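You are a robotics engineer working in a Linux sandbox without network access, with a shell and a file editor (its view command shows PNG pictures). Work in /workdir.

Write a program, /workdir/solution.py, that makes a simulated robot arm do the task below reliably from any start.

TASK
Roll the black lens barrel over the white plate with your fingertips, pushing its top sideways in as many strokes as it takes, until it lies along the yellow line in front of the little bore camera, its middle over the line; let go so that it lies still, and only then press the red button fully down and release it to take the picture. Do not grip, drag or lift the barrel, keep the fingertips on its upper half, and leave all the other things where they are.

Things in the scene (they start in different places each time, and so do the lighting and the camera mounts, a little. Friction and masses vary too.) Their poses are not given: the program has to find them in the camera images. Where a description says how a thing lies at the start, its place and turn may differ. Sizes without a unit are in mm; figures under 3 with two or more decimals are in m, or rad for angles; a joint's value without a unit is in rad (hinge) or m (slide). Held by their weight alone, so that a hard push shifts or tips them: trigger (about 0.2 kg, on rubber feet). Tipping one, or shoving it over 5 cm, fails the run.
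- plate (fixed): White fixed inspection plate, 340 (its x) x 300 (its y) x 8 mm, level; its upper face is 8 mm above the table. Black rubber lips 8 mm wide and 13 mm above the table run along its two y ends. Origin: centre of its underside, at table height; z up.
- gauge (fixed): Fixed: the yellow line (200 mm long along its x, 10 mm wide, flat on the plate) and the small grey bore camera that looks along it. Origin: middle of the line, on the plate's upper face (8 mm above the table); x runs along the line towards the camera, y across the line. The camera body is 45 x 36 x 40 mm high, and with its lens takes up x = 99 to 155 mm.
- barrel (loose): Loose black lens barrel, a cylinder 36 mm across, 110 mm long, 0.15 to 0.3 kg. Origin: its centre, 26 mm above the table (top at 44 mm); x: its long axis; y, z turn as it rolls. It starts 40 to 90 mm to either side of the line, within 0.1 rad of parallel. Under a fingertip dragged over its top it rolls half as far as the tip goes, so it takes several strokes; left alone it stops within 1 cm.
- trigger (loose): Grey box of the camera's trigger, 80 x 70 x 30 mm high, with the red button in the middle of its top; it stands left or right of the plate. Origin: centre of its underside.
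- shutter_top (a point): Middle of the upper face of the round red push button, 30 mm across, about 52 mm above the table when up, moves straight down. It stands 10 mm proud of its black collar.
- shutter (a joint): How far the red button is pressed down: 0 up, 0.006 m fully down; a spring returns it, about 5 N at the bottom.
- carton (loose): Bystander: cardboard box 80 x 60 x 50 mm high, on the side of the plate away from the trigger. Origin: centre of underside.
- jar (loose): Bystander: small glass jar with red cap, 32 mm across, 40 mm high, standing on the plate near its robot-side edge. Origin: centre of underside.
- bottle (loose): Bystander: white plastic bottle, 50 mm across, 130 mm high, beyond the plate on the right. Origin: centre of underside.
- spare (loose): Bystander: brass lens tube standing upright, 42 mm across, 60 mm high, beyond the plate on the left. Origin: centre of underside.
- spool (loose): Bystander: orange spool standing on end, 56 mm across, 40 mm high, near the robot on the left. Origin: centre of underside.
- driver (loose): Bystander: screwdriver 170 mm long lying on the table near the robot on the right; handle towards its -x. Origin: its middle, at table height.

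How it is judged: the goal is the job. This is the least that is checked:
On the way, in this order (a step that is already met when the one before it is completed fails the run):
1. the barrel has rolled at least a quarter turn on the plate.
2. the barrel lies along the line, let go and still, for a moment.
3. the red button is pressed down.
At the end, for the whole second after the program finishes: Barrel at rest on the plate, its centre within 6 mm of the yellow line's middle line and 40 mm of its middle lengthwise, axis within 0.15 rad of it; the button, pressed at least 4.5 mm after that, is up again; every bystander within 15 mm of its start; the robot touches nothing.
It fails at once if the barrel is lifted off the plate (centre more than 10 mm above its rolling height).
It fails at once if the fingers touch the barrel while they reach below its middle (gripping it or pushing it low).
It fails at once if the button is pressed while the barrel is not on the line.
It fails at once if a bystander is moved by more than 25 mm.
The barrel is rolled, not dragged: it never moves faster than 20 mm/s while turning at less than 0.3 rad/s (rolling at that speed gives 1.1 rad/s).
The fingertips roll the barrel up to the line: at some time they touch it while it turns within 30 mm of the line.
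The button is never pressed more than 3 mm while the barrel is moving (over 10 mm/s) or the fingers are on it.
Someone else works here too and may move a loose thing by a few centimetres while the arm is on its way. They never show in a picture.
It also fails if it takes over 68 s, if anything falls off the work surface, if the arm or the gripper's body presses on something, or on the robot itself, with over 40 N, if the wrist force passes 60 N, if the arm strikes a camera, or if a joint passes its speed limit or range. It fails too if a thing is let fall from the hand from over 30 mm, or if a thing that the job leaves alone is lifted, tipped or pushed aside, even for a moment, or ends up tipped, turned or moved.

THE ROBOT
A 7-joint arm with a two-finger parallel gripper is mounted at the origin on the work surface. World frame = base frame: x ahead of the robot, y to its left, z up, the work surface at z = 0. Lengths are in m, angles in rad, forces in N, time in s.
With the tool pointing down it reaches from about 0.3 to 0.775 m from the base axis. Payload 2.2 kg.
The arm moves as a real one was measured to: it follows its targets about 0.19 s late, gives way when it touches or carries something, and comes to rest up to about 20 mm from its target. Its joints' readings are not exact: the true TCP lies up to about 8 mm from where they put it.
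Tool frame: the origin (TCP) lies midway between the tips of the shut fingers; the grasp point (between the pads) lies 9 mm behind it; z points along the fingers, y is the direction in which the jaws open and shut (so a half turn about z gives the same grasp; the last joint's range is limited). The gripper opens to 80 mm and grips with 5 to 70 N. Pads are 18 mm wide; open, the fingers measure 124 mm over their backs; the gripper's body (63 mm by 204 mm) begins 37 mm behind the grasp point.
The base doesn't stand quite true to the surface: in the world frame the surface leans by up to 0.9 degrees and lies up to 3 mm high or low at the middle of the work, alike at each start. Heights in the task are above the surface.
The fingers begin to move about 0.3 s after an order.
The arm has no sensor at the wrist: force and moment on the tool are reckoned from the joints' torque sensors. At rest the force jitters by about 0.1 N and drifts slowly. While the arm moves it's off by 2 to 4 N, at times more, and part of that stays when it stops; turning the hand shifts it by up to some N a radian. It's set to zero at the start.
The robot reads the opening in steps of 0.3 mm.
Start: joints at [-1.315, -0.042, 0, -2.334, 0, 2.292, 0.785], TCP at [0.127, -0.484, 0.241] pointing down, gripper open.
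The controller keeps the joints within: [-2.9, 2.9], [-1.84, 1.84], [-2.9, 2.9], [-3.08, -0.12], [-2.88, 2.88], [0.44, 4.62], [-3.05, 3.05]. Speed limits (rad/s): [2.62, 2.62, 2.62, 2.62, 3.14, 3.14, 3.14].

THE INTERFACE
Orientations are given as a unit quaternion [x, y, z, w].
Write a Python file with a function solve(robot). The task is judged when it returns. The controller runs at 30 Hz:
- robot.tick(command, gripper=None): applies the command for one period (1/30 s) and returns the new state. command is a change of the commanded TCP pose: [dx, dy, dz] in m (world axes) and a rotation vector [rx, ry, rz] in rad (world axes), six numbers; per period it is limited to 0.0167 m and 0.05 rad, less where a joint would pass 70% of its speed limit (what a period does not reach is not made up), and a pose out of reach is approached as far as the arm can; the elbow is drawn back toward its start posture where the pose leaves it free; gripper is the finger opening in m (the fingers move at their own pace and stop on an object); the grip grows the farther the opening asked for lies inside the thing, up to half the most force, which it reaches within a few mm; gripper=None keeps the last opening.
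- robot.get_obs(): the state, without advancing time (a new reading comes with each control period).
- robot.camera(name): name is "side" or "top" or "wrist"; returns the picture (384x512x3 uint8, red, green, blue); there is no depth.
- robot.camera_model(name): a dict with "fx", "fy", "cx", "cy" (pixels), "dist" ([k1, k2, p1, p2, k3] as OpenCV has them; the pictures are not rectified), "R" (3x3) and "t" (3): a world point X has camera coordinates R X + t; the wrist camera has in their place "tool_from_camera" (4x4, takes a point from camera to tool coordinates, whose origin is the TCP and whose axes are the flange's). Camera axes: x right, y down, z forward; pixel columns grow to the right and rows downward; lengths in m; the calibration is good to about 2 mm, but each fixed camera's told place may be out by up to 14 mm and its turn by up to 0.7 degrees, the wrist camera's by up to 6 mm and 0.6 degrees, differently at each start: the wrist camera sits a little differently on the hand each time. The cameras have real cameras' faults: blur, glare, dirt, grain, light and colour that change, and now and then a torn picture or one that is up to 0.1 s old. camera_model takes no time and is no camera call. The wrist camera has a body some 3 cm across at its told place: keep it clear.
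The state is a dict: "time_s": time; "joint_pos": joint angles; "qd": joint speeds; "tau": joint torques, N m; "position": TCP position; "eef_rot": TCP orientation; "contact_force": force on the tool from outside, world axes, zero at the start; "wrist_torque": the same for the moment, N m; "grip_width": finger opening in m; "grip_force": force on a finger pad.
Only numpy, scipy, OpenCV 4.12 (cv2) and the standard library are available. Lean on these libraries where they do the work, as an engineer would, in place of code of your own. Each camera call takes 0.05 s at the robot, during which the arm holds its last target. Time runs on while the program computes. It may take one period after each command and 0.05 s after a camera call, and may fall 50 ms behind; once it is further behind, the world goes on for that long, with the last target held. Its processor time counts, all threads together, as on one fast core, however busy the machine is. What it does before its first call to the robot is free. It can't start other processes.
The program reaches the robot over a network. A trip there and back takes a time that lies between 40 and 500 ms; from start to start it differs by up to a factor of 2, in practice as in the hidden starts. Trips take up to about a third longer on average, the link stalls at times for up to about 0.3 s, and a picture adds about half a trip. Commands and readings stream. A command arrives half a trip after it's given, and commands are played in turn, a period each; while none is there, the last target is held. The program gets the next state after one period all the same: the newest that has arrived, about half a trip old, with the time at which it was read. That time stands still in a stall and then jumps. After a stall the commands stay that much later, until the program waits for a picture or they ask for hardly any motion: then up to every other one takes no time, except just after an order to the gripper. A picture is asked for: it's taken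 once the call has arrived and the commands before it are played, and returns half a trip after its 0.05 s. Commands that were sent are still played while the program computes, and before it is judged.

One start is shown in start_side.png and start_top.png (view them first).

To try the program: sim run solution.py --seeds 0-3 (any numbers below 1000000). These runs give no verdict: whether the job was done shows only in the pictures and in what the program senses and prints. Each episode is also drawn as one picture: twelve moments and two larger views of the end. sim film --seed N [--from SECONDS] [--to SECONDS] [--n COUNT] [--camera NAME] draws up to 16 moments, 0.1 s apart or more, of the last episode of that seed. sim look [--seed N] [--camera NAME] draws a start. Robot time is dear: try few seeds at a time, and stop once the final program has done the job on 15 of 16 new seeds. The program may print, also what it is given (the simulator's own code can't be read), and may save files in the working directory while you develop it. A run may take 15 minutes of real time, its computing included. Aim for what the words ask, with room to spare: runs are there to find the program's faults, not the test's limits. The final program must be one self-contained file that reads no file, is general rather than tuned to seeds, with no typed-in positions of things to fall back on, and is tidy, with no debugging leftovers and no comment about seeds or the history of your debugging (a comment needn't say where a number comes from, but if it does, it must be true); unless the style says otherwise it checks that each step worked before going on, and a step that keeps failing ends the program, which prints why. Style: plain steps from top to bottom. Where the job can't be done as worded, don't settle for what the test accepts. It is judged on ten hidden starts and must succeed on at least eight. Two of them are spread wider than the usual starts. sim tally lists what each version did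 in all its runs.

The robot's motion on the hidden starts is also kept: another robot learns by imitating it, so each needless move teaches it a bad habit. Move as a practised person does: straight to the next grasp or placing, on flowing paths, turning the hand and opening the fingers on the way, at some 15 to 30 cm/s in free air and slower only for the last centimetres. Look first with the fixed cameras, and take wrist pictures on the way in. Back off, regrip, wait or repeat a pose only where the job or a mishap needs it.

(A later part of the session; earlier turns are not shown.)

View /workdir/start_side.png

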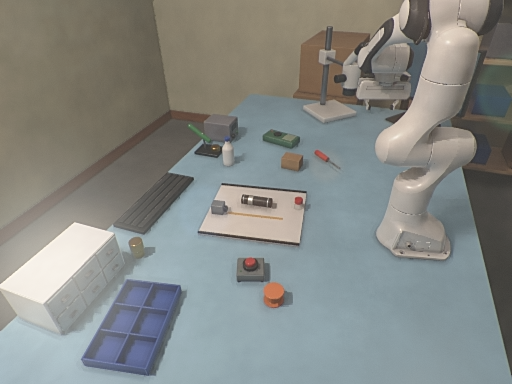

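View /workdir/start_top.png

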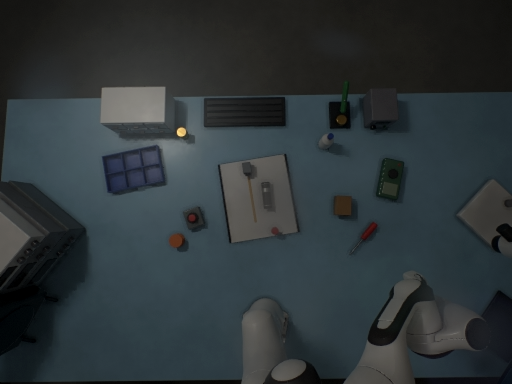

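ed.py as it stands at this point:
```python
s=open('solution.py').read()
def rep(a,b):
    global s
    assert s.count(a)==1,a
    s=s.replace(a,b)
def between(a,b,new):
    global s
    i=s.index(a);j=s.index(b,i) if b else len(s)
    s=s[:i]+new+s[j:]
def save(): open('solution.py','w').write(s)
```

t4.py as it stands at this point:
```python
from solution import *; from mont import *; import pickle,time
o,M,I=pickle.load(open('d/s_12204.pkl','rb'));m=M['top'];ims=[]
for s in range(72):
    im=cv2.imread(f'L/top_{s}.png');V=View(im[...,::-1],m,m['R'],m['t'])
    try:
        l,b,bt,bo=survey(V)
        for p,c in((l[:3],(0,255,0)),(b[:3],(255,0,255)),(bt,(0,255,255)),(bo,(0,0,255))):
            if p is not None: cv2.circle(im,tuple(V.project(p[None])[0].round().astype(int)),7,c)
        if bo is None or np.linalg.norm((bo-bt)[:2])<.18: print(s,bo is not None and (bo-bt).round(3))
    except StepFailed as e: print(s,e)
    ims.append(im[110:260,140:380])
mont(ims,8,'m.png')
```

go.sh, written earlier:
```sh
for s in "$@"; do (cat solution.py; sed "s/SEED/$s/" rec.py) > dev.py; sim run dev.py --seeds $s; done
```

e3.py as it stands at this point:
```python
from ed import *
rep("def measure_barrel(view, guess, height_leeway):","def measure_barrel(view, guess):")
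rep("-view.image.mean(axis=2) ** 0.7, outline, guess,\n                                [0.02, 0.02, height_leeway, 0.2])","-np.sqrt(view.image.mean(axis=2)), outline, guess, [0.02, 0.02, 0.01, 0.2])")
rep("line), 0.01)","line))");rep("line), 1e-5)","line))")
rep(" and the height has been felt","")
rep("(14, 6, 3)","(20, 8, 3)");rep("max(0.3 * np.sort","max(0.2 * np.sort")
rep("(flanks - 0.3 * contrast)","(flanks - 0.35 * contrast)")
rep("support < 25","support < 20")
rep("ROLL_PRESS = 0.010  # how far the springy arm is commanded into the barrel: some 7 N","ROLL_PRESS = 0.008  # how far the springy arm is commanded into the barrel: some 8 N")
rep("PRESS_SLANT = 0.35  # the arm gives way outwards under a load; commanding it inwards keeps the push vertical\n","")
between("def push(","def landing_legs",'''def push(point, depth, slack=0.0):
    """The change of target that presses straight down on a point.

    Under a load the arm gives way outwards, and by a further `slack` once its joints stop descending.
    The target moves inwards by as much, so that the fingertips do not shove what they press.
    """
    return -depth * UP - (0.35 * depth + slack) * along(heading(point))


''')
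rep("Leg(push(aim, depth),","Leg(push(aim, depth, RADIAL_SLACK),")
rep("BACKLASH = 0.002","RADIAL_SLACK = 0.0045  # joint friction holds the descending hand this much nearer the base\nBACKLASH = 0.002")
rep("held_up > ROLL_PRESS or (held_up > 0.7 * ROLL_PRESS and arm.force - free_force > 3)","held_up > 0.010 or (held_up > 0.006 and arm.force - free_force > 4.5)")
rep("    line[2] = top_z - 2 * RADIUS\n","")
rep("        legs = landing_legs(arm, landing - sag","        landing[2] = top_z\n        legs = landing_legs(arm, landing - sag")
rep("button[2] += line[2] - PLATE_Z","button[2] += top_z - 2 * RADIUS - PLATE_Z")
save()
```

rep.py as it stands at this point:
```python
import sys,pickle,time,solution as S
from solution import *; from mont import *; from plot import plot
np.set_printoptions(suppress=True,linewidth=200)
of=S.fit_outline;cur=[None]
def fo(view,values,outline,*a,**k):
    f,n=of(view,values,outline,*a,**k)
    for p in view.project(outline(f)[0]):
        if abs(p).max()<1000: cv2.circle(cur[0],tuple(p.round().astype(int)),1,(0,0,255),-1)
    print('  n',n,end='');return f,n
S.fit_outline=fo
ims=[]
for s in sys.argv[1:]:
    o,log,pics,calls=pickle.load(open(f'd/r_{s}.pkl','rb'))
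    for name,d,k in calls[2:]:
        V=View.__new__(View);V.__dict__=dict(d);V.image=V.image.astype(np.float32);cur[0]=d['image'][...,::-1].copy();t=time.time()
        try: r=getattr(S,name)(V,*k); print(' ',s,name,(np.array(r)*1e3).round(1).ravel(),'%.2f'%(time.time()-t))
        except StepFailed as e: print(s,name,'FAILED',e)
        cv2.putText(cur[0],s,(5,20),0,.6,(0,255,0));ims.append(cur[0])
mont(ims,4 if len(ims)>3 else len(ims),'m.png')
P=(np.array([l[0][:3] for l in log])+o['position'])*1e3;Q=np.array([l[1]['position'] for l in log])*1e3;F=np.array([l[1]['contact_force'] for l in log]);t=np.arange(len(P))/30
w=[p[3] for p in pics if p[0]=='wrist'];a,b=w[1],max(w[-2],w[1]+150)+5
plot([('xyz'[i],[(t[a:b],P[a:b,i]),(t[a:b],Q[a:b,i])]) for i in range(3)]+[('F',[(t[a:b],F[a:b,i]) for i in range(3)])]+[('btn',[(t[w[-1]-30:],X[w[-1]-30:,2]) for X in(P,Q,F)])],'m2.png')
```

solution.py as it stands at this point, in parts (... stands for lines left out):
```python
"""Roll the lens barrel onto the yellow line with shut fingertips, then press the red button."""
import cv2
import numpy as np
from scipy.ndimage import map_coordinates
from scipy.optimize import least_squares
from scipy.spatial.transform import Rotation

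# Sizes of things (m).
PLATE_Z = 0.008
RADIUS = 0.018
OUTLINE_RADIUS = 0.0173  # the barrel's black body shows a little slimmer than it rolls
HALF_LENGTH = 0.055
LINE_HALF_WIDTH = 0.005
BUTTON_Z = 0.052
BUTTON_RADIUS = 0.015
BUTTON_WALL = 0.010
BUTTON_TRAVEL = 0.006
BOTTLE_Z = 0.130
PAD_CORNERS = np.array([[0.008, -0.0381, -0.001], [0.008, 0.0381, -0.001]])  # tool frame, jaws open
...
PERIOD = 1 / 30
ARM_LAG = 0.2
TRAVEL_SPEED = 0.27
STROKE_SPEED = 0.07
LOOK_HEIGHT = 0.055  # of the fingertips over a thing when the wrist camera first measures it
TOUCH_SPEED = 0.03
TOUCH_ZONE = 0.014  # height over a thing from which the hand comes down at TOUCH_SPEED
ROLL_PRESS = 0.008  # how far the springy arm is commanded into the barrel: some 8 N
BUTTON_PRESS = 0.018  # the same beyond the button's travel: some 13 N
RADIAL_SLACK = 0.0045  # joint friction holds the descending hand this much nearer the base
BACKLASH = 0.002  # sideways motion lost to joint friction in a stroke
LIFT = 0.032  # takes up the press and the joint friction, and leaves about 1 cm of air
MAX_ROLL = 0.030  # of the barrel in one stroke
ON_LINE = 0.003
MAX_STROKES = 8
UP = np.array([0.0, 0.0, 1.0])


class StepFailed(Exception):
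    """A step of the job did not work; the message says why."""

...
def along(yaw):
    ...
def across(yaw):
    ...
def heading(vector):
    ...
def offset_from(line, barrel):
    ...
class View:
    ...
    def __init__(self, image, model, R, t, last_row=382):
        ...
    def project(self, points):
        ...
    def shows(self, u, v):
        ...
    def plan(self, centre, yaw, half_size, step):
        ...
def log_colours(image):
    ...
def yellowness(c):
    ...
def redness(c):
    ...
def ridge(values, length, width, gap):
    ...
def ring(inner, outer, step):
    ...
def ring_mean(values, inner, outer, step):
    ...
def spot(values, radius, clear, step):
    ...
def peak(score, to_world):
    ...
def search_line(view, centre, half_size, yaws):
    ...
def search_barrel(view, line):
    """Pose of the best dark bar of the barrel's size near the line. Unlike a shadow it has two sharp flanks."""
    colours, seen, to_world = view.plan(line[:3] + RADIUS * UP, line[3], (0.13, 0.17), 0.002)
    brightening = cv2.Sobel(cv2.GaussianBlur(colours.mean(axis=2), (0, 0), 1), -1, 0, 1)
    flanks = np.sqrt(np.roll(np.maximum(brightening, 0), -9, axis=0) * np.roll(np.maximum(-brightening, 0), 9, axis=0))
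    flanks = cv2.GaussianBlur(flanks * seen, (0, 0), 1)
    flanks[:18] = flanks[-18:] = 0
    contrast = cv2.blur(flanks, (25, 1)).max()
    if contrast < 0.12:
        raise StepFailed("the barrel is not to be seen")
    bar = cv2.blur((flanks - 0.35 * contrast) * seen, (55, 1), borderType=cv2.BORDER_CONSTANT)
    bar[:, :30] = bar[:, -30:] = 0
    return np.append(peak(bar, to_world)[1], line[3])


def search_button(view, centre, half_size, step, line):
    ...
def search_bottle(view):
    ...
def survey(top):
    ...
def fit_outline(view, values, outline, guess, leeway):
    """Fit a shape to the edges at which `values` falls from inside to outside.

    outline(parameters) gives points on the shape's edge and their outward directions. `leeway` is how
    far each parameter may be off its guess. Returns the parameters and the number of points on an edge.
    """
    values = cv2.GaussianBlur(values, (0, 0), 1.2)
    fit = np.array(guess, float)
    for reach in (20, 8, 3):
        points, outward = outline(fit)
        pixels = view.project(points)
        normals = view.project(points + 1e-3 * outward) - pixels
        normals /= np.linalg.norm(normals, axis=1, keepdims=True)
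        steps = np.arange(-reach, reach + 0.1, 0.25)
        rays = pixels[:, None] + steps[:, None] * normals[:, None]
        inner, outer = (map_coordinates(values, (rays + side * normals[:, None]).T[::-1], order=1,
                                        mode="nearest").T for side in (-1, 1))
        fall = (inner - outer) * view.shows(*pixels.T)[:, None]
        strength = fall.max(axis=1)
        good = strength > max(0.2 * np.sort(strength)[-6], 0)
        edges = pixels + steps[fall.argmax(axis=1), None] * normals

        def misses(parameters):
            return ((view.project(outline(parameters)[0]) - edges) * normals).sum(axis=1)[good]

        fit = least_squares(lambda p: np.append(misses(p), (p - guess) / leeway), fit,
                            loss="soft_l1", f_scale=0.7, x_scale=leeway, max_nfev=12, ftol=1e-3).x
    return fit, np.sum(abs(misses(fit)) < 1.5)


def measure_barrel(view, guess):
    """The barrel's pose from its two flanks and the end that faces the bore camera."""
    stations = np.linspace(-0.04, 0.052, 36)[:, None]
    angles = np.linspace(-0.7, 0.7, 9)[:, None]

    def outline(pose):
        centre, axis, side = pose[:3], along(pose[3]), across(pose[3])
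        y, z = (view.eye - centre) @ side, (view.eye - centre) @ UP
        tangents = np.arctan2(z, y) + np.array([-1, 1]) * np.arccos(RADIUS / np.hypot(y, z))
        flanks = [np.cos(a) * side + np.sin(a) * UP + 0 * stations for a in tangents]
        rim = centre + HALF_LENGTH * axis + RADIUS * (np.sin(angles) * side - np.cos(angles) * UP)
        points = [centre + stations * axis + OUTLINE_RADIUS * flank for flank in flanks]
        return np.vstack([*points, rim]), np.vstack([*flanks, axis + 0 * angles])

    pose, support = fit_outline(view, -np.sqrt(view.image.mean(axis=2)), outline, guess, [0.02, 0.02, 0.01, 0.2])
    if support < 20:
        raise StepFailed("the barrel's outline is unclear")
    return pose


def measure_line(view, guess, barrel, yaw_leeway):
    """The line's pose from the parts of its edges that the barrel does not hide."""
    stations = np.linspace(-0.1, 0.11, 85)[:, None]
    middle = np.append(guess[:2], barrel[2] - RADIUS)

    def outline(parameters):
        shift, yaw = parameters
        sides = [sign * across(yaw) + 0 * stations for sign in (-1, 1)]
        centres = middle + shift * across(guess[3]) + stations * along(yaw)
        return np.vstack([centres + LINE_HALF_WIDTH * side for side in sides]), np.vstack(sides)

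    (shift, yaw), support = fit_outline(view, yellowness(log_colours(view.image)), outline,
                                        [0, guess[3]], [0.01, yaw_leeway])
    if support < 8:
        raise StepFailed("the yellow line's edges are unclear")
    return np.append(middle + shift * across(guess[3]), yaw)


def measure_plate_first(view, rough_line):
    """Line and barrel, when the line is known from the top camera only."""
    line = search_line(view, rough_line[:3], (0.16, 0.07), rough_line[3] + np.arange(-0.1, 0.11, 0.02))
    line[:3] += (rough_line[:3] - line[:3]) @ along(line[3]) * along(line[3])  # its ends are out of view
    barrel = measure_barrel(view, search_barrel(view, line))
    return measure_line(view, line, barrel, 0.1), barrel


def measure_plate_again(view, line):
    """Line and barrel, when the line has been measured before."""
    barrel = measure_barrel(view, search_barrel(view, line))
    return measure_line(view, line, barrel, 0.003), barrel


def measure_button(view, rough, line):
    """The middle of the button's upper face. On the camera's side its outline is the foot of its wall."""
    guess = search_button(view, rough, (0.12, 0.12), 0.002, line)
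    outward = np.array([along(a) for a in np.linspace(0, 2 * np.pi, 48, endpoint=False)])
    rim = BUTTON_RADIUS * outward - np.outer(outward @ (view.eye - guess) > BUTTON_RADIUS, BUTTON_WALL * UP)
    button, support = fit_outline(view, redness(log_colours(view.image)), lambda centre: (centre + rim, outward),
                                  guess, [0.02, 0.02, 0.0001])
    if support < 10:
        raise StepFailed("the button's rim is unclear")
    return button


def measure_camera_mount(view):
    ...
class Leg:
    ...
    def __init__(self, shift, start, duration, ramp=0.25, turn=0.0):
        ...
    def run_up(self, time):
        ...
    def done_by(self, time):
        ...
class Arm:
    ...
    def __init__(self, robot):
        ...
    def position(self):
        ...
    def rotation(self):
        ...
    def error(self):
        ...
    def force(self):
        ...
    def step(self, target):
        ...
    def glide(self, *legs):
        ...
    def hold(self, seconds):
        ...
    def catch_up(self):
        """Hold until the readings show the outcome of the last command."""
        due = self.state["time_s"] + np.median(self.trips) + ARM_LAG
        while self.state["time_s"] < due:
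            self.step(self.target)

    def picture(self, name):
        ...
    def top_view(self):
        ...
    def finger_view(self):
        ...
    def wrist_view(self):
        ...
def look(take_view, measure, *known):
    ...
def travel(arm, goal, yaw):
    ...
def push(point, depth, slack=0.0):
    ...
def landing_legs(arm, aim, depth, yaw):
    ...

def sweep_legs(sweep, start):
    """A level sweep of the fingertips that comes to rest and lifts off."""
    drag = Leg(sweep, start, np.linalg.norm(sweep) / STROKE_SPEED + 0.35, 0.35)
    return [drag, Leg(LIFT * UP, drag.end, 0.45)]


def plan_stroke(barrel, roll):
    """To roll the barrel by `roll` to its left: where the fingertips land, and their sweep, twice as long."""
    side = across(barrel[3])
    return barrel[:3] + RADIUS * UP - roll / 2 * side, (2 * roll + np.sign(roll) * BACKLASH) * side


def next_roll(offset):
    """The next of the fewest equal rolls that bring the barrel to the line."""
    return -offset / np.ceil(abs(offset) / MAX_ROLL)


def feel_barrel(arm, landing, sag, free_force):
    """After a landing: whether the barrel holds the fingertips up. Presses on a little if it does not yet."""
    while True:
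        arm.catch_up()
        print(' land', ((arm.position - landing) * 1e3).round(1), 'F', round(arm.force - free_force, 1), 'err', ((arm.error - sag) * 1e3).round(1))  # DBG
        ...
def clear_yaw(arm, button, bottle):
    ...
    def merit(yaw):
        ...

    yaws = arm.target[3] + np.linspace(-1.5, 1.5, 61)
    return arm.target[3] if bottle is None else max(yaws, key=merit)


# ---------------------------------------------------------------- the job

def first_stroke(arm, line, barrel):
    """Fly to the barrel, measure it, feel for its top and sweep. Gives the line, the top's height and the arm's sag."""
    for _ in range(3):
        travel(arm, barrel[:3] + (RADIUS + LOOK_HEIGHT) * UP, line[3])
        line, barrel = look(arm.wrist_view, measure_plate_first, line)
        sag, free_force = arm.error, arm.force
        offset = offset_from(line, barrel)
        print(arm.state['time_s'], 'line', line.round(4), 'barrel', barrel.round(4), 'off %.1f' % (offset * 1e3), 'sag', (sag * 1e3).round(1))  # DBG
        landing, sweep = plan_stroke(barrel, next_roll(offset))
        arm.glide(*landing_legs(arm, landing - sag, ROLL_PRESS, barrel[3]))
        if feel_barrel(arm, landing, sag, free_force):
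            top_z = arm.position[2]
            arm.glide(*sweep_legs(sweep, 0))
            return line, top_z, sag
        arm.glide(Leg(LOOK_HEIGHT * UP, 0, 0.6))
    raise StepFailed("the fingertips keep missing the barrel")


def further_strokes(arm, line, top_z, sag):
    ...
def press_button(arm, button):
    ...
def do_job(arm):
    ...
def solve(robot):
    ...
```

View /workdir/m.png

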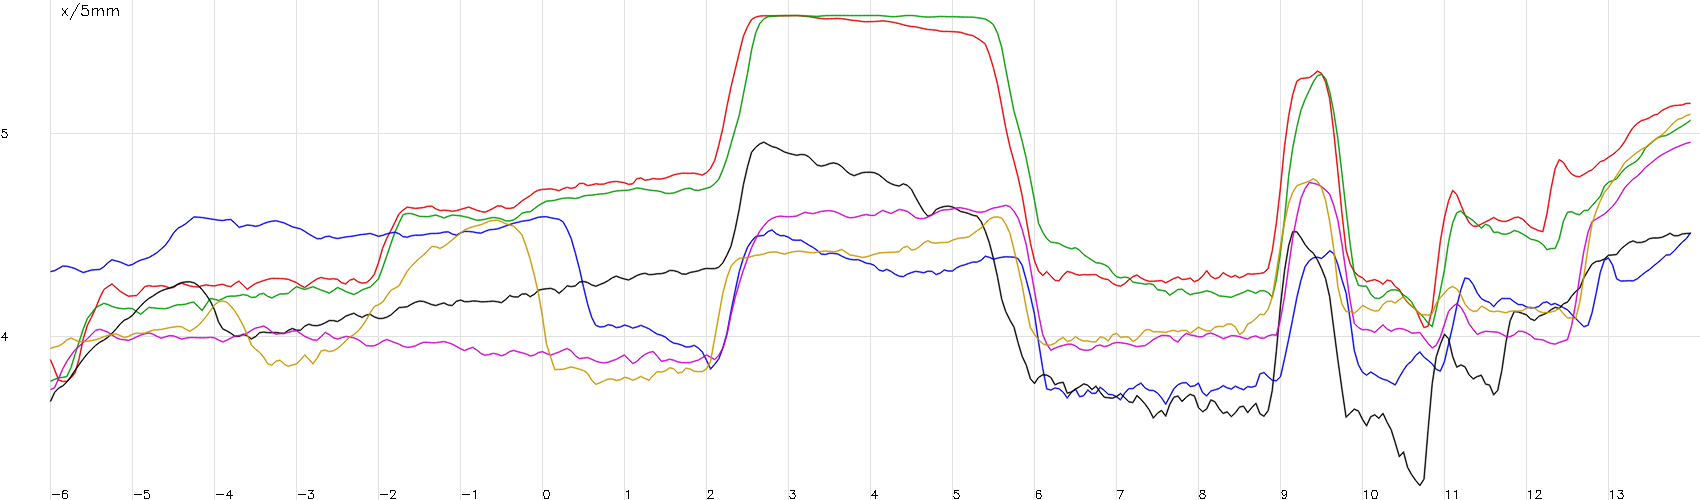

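```bash
cd /workdir; cat > e4.py <<'E'
from ed import *
rep("OUTLINE_RADIUS = 0.0173","OUTLINE_RADIUS = 0.0170")
rep("HALF_LENGTH = 0.055\n","""BLACK_PARTS = [(-0.040, 0.010), (0.031, 0.044)]  # along the barrel, from its centre towards the bore camera
SILVER_EDGES = [(0.0115, 1), (0.029, -1), (0.045, 1), (0.0485, -1)]  # and on which side of each the silver lies
""")
rep("cv2.GaussianBlur(colours.mean(axis=2), (0, 0), 1), -1, 0, 1)","cv2.GaussianBlur(colours[..., 0], (0, 0), 1), -1, 0, 1)  # in red the line hardly shows")
rep("bar[:, :30] = bar[:, -30:] = 0","bar[:, :35] = bar[:, -35:] = 0")
rep("(20, 8, 3)","(14, 6, 3)")
between("def measure_barrel","def measure_line",'''def slide_to_bands(view, guess):
    """Shift a pose of the barrel lengthwise to where its silver bands are."""
    step = 0.0005
    stations = step * np.arange(-60, 181)
    axis, side = along(guess[3]), across(guess[3])
    grey = log_colours(view.image.mean(axis=2))
    slope = 0
    for angle in np.linspace(-0.6, 0.6, 9):
        u, v = view.project(guess[:3] + np.outer(stations, axis) + RADIUS * (np.cos(angle) * UP + np.sin(angle) * side)).T
        slope += gaussian_filter1d(map_coordinates(grey, [v, u], order=1, mode="nearest"), 2, order=1) * view.shows(u, v)
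    shifts = step * np.arange(-60, 61)
    match = sum(np.sqrt(np.maximum(sign * np.interp(x + shifts, stations, slope), 0)) for x, sign in SILVER_EDGES)
    return guess + np.append(shifts[match.argmax()] * axis, 0)


def measure_barrel(view, guess, yaw_leeway):
    """The barrel's pose from its two black flanks and the edges of its silver band."""
    stations = np.concatenate([np.arange(*part, 0.002) for part in BLACK_PARTS])[:, None]
    angles = np.linspace(-0.5, 0.5, 4)[:, None]

    def outline(pose):
        centre, axis, side = pose[:3], along(pose[3]), across(pose[3])
        y, z = (view.eye - centre) @ side, (view.eye - centre) @ UP
        points, outward = [], []
        for tangent in np.arctan2(z, y) + np.array([-1, 1]) * np.arccos(RADIUS / np.hypot(y, z)):
            outward.append(np.tile(np.cos(tangent) * side + np.sin(tangent) * UP, stations.shape))
            points.append(centre + stations * axis + OUTLINE_RADIUS * outward[-1])
        for x, sign in SILVER_EDGES[:2]:
            outward.append(np.tile(sign * axis, angles.shape))
            points.append(centre + x * axis + RADIUS * (np.sin(angles) * side + np.cos(angles) * UP))
        return np.vstack(points), np.vstack(outward)

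    pose, support = fit_outline(view, -view.image[..., 0] ** 0.7, outline, slide_to_bands(view, guess),
                                [0.02, 0.02, 0.005, yaw_leeway])
    if support < 20 or abs(pose[2] - guess[2]) > 0.018:
        raise StepFailed("the barrel's outline is unclear")
    return pose


''')
rep("import map_coordinates","import gaussian_filter1d, map_coordinates")
rep("""search_barrel(view, line))
    return measure_line(view, line, barrel, 0.1)""","""search_barrel(view, line), 0.2)
    return measure_line(view, line, barrel, 0.1)""")
between("def measure_plate_again","def measure_button",'''def measure_plate_again(view, line, expected):
    """Line and barrel after a stroke. The barrel is searched for only if it is not where it was rolled to."""
    try:
        barrel = measure_barrel(view, expected, 0.005)
    except StepFailed:
        barrel = measure_barrel(view, search_barrel(view, line), 0.2)
    return measure_line(view, line, barrel, 0.003), barrel


''')
rep("LIFT = 0.032","LIFT = 0.028");rep("BUTTON_PRESS = 0.018  # the same beyond the button's travel: some 13 N","BUTTON_PRESS = 0.015  # the same beyond the button's travel: some 14 N")
rep("ON_LINE = 0.003\n","""MIN_ROLL = 0.031  # of the barrel in all: a little over a quarter turn
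ON_LINE = 0.003
MAX_SKEW = 0.16  # between barrel and line as measured, which is good to about 0.01 rad
""")
between("def plan_stroke","def next_roll",'''def plan_stroke(barrel, roll):
    """To roll the barrel by `roll` to its left: the fingertips' landing point, their sweep and the barrel's next pose.

    They land a little on the robot's side of its middle, which leaves more of it in the wrist camera's view.
    """
    side = across(barrel[3])
    landing = barrel[:3] + RADIUS * UP - roll / 2 * side - 0.008 * along(barrel[3])
    return landing, (2 * roll + np.sign(roll) * BACKLASH) * side, barrel + np.append(roll * side, 0)


''')
rep('''        while self.state["time_s"] < due:
            self.step(self.target)
''','''        heights = [np.inf] * 3
        while self.state["time_s"] < due + (0.6 if abs(heights[-3] - self.position[2]) > 0.0004 else 0):
            self.step(self.target)
            heights.append(self.position[2])
''')
rep("outcome of the last command.","outcome of the last command; longer if the hand is still on its way.")
between("def first_stroke","def solve",'''def roll_to_line(arm, rough_line, barrel, least_roll):
    """Roll the barrel onto the line and let go of it. Gives the line and the height of the barrel's top."""
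    # Fly in, measure, and feel for the barrel's top.
    for _ in range(3):
        travel(arm, barrel[:3] + (RADIUS + LOOK_HEIGHT) * UP - 0.008 * along(rough_line[3]), rough_line[3])
        line, barrel = look(arm.wrist_view, measure_plate_first, rough_line)
        sag, free_force = arm.error, arm.force
        offset = offset_from(line, barrel)
        print(arm.state['time_s'], 'line', line.round(4), 'barrel', barrel.round(4), 'off %.1f' % (offset * 1e3), 'sag', (sag * 1e3).round(1))  # DBG
        if abs(offset) < least_roll:  # too near to be rolled properly: take a run-up
            roll = np.copysign(least_roll, offset)
        elif abs(offset) < ON_LINE:
            return line, barrel[2] + RADIUS
        else:
            roll = next_roll(offset)
        landing, sweep, expected = plan_stroke(barrel, roll)
        arm.glide(*landing_legs(arm, landing - sag, ROLL_PRESS, barrel[3]))
        if feel_barrel(arm, landing, sag, free_force):
            break
        arm.glide(Leg(LOOK_HEIGHT * UP, 0, 0.6))
    else:
        raise StepFailed("the fingertips keep missing the barrel")
    top_z = arm.position[2]
    arm.glide(*sweep_legs(sweep, 0))

    # Look and stroke in turn until the barrel is on the line.
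    for _ in range(MAX_STROKES):
        line, barrel = look(arm.wrist_view, measure_plate_again, line, expected)
        offset = offset_from(line, barrel)
        print(arm.state['time_s'], 'dev', ((barrel - expected) * 1e3).round(1), 'skew %.3f' % (barrel[3] - line[3]), 'off %.1f' % (offset * 1e3), 'air %.1f' % ((arm.position[2] - top_z) * 1e3))  # DBG
        if abs(offset) < ON_LINE:
            break
        landing, sweep, expected = plan_stroke(barrel, next_roll(offset))
        landing[2] = top_z
        legs = landing_legs(arm, landing - sag, ROLL_PRESS, barrel[3])
        arm.glide(*legs, *sweep_legs(sweep, legs[-1].end - 0.05))
    else:
        raise StepFailed("the barrel does not come to lie on the line")
    if abs(barrel[3] - line[3]) > MAX_SKEW:
        raise StepFailed("the barrel lies askew, and rolling cannot turn it")
    return line, top_z


def moved_barrel(top, rough_line):
    """The barrel's pose if the top camera shows it clearly off the line, else None."""
    try:
        barrel = search_barrel(top, rough_line)
    except StepFailed:
        return None
    print(' top check %.1f along %.1f' % (offset_from(rough_line, barrel) * 1e3, (barrel - rough_line)[:3] @ along(barrel[3]) * 1e3))  # DBG
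    return barrel if 0.010 < abs(offset_from(rough_line, barrel)) < 0.08 else None


def press_button(arm, button):
    """Press until the button's end stop pushes back harder than its spring can, then let it up."""
    bottom = button - BUTTON_TRAVEL * UP
    free_force = arm.force
    arm.glide(*landing_legs(arm, bottom + RADIAL_SLACK * along(heading(button)), BUTTON_PRESS, arm.target[3]))
    arm.catch_up()
    for _ in range(3):
        if arm.force - free_force > END_STOP_FORCE:
            break
        arm.glide(Leg(push(button, 0.005), 0, 0.3))
        arm.catch_up()
    pressed = arm.force - free_force > END_STOP_FORCE and abs(arm.position[2] - bottom[2]) < 0.012
    print(' press', ((arm.position - bottom) * 1e3).round(1), 'F', round(arm.force - free_force, 1), 'err', (arm.error * 1e3).round(1))  # DBG
    arm.glide(Leg(0.04 * UP - push(button, BUTTON_PRESS), 0, 0.6))
    arm.hold(ARM_LAG)
    if not pressed:
        raise StepFailed("the button's end stop was not felt")


def do_job(arm):
    rough_line, barrel, button, bottle = look(arm.top_view, survey)
    arm.mount[:3, 3], arm.tip_row = look(arm.finger_view, measure_camera_mount)
    print('top', barrel.round(3), 'off %.1f' % (offset_from(rough_line, barrel) * 1e3), np.round(arm.trips, 2))  # DBG

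    # Roll the barrel and fly to the button; go back only if someone has moved the barrel meanwhile.
    for least_roll in (MIN_ROLL, 0, 0):
        line, top_z = roll_to_line(arm, rough_line, barrel, least_roll)
        button[2] = BUTTON_Z + top_z - (PLATE_Z + 2 * RADIUS)
        yaw = clear_yaw(arm, button, bottle)
        travel(arm, button + LOOK_HEIGHT * UP - 0.03 * along(yaw), yaw)
        barrel = moved_barrel(arm.top_view(), rough_line)
        if barrel is None:
            break
    else:
        raise StepFailed("the barrel does not stay on the line")

    rough = button  # DBG
    button = look(arm.wrist_view, measure_button, button, line)
    print('button', button.round(4), ((button - rough) * 1e3).round(1), 'yaw %.2f' % yaw)  # DBG
    press_button(arm, button)


''')
rep("RADIAL_SLACK = ","END_STOP_FORCE = 9.5\nRADIAL_SLACK = ")
save()
E
python3 e4.py
sed -i "s/^        try: r=getattr/        if name=='measure_plate_again' and len(k)==1: k=(k[0],search_barrel(V,k[0]))\n&/" rep.py; python3 rep.py 2 0 9 1; python3 t4.py | grep -v '\['; cp m.png m3.png; bash go.sh 61 8 11 30; python3 rep.py 61 8 11 30 | grep -v again
```

View /workdir/m.png

```text
  n 63  n 113  2 measure_plate_first [ 562.3 -121.2   12.6 -235.4  568.1  -53.4   30.6 -281.5] 0.14
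  n 35  n 94  2 measure_plate_again [ 562.9 -119.6   14.4 -227.1  564.2  -75.3   32.4 -277.2] 0.07
  n 36  n 94  2 measure_plate_again [ 562.8 -119.9   14.7 -227.8  564.9  -75.8   32.7 -279.3] 0.07
  n 36  n 96  2 measure_plate_again [ 562.8 -119.8   14.2 -228.1  564.6  -75.5   32.2 -276.3] 0.06
  n 67  n 135  0 measure_plate_first [ 477.1   37.1   11.  -259.9  496.    99.    29.  -331.8] 0.07
  n 42  n 101  0 measure_plate_again [ 476.9   36.5   13.4 -254.8  490.8   78.6   31.4 -329.4] 0.06
  n 40  n 82  0 measure_plate_again [ 476.9   36.4   11.9 -251.8  484.5   59.7   29.9 -332.8] 0.06
  n 41  n 40  0 measure_plate_again [ 476.9   36.5   13.1 -252.   479.    35.7   31.1 -333.2] 0.06
  n 41  0 measure_button [431.4 323.2  55. ] 0.03
  n 66  n 131  9 measure_plate_first [544.5  74.6  11.1  95.4 524.3  -2.2  29.1   9.4] 0.06
  n 29  n 99  9 measure_plate_again [544.4  76.2  13.4  93.1 526.   27.3  31.4  18.6] 0.06
  n 32  n 99  9 measure_plate_again [544.3  76.5  13.3  87.8 525.1  51.6  31.3  18.5] 0.05
  n 34  n 42  9 measure_plate_again [544.3  76.6  13.6  83.2 522.9  74.8  31.6   6.6] 0.06
  n 20  9 measure_button [423.  262.9  55.2] 0.03
  n 64  n 134  1 measure_plate_first [487.1  61.1  12.6 150.5 478.4 134.4  30.6 165.5] 0.07
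  n 54  n 106  1 measure_plate_again [487.1  61.2  13.1 157.1 485.3 109.9  31.1 168.1] 0.06
  n 37  n 106  1 measure_plate_again [487.1  60.6  12.9 159.7 490.4  85.5  30.9 169.7] 0.06
  n 33  n 36  1 measure_plate_again [486.9  62.3   8.1 158.7 568.   73.8  26.1 165. ] 0.06
  n 17  n 141 measure_plate_again FAILED the barrel's outline is unclear
  n 11  n 101 measure_plate_again FAILED the barrel's outline is unclear
  n 16  n 171 measure_plate_again FAILED the barrel's outline is unclear
  n 24  n 42  1 measure_plate_again [487.2  60.5  13.1 161.  494.   60.2  31.1 157.1] 0.06
  n 44  1 measure_button [ 419.9 -413.7   55. ] 0.02
seed 61: ran (22.46 s)
  peaks (forces smoothed over 0.04 s; joint_speed as a share of its limit): {'wrist_N': 14.31, 'joint_speed': 0.28}
  printed:
    top [0.582 0.046 0.026 0.08 ] off -70.0 [0.06 0.11]
    4.15 line [0.5848 0.1168 0.0152 0.0607] barrel [0.5872 0.0469 0.0332 0.0631] off -69.9 sag [-2.2 -0.5 -2.6]
     land [-4.9 -1.  -3.3] F 7.0 err [ 2.3 -0.6  4.7]
     land [-4.3 -1.6 -3.5] F 11.1 err [ 4.4 -1.1  8.5]
    8.4583 dev [0.4 3.2 1.8 2.1] skew 0.007 off -45.6 air 15.1
    11.7833 dev [-1.5  0.1  0.1  3. ] skew 0.012 off -23.3 air 15.6
    15.1083 dev [-1.8 -0.2  0.6  1.5] skew 0.014 off -0.7 air 15.7
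     top check -0.0 along -8.0
    button [ 0.5854 -0.3247  0.0558] [ 3.4 -4.7  0.1] yaw 0.72
     press [-3.2 -0.3  1.8] F 16.3 err [ 1.3 -2.9 16.8]
seed 61 drawn, picture: /workdir/pics/film_9_61.png
1 run
seed 8: ran (22.92 s, 0.05 s of it while the program computed)
  peaks (forces smoothed over 0.04 s; joint_speed as a share of its limit): {'wrist_N': 16.4, 'joint_speed': 0.21}
  printed:
    top [ 0.537 -0.062  0.026  0.12 ] off -62.0 [0.13 0.18]
    4.1583 line [0.55   0.0009 0.0135 0.0904] barrel [ 0.543  -0.0621  0.0315  0.0432] off -62.1 sag [-4.9 -0.2 -0.8]
     land [-1.7 -2.3 -2.3] F 10.1 err [ 5.5 -3.2  5.7]
     land [-1.7 -3.2 -2.6] F 11.5 err [ 6.9 -4.4  9.4]
    8.725 dev [0.9 4.2 0.8 1.7] skew -0.044 off -40.5 air 12.2
    12.2917 dev [ 2.6 -0.1 -0.3  2.6] skew -0.038 off -21.4 air 13.5
    15.6833 dev [ 2.8 -0.6  0.4  1.6] skew -0.037 off -0.7 air 13.8
     top check 0.0 along -6.0
    button [0.5325 0.3231 0.0549] [2.5 3.1 0. ] yaw 0.05
     press [-3.1 -2.   1.9] F 16.5 err [ 1.3  0.7 16.9]
seed 8 drawn, picture: /workdir/pics/film_10_8.png
1 run
seed 11: ran (21.6 s, 0.05 s of it while the program computed)
  peaks (forces smoothed over 0.04 s; joint_speed as a share of its limit): {'wrist_N': 16.14, 'joint_speed': 0.21}
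  printed:
    top [ 0.413 -0.115  0.026 -0.2  ] off -72.0 [0.09 0.12]
    3.3417 line [ 0.4109 -0.0435  0.0116 -0.2387] barrel [ 0.4298 -0.1217  0.0296 -0.2453] off -71.4 sag [-5.   0.2  1.1]
     land [-0.8 -0.5 -1.6] F 15.9 err [ 6.2 -2.7  6.4]
    7.3917 dev [2.5 3.9 1.  0.6] skew -0.005 off -46.5 air 14.5
    10.8083 dev [ 0.7 -0.3  0.1  2.1] skew -0.000 off -23.4 air 12.9
    14.1833 dev [ 0.  -1.1  0.5 -0.4] skew -0.001 off -1.0 air 12.8
     top check -2.0 along 20.0
    button [0.513  0.3666 0.054 ] [23.  -1.4  0. ] yaw -0.24
     press [-1.7 -2.1  2.8] F 16.5 err [ 2.6  1.  17.8]
seed 11 drawn, picture: /workdir/pics/film_11_11.png
1 run
seed 30: ran (21.95 s)
  peaks (forces smoothed over 0.04 s; joint_speed as a share of its limit): {'wrist_N': 10.47, 'joint_speed': 0.26}
  printed:
    top [0.477 0.064 0.026 0.04 ] off -70.0 [0.11 0.11]
    3.925 line [0.4846 0.1356 0.0125 0.0157] barrel [0.4952 0.0645 0.0305 0.0232] off -71.2 sag [-5.1 -1.7  0.2]
     land [-0.6 -0.6 -1.8] F 8.9 err [6.7 0.2 6.2]
    7.675 dev [-2.3  3.  -0.   0.1] skew 0.012 off -46.2 air 15.3
    11.0333 dev [-1.9  0.2 -0.1  2. ] skew 0.022 off -23.2 air 13.2
    14.3583 dev [-1.9 -0.8  0.5  1.5] skew 0.030 off -1.0 air 13.2
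     top check -0.0 along -16.0
    button [ 0.6189 -0.365   0.0549] [12.9 -9.   0.1] yaw 0.23
     press [-0.5 -0.5  3.3] F 9.8 err [ 4.  -3.2 18.3]
seed 30 drawn, picture: /workdir/pics/film_12_30.png
1 run
  n 68  n 130  61 measure_plate_first [584.8 116.8  15.2  60.7 587.2  46.9  33.2  63.1] 0.07
  n 42  61 measure_button [ 585.4 -324.7   55.8] 0.03
  n 67  n 130  8 measure_plate_first [550.    0.9  13.5  90.4 543.  -62.1  31.5  43.2] 0.08
  n 37  8 measure_button [532.5 323.1  54.9] 0.03
  n 67  n 134  11 measure_plate_first [ 410.9  -43.5   11.6 -238.7  429.8 -121.7   29.6 -245.3] 0.06
  n 36  11 measure_button [513.  366.6  54. ] 0.03
  n 70  n 130  30 measure_plate_first [484.6 135.6  12.5  15.7 495.2  64.5  30.5  23.2] 0.06
  n 30  30 measure_button [ 618.9 -365.    54.9] 0.02
```

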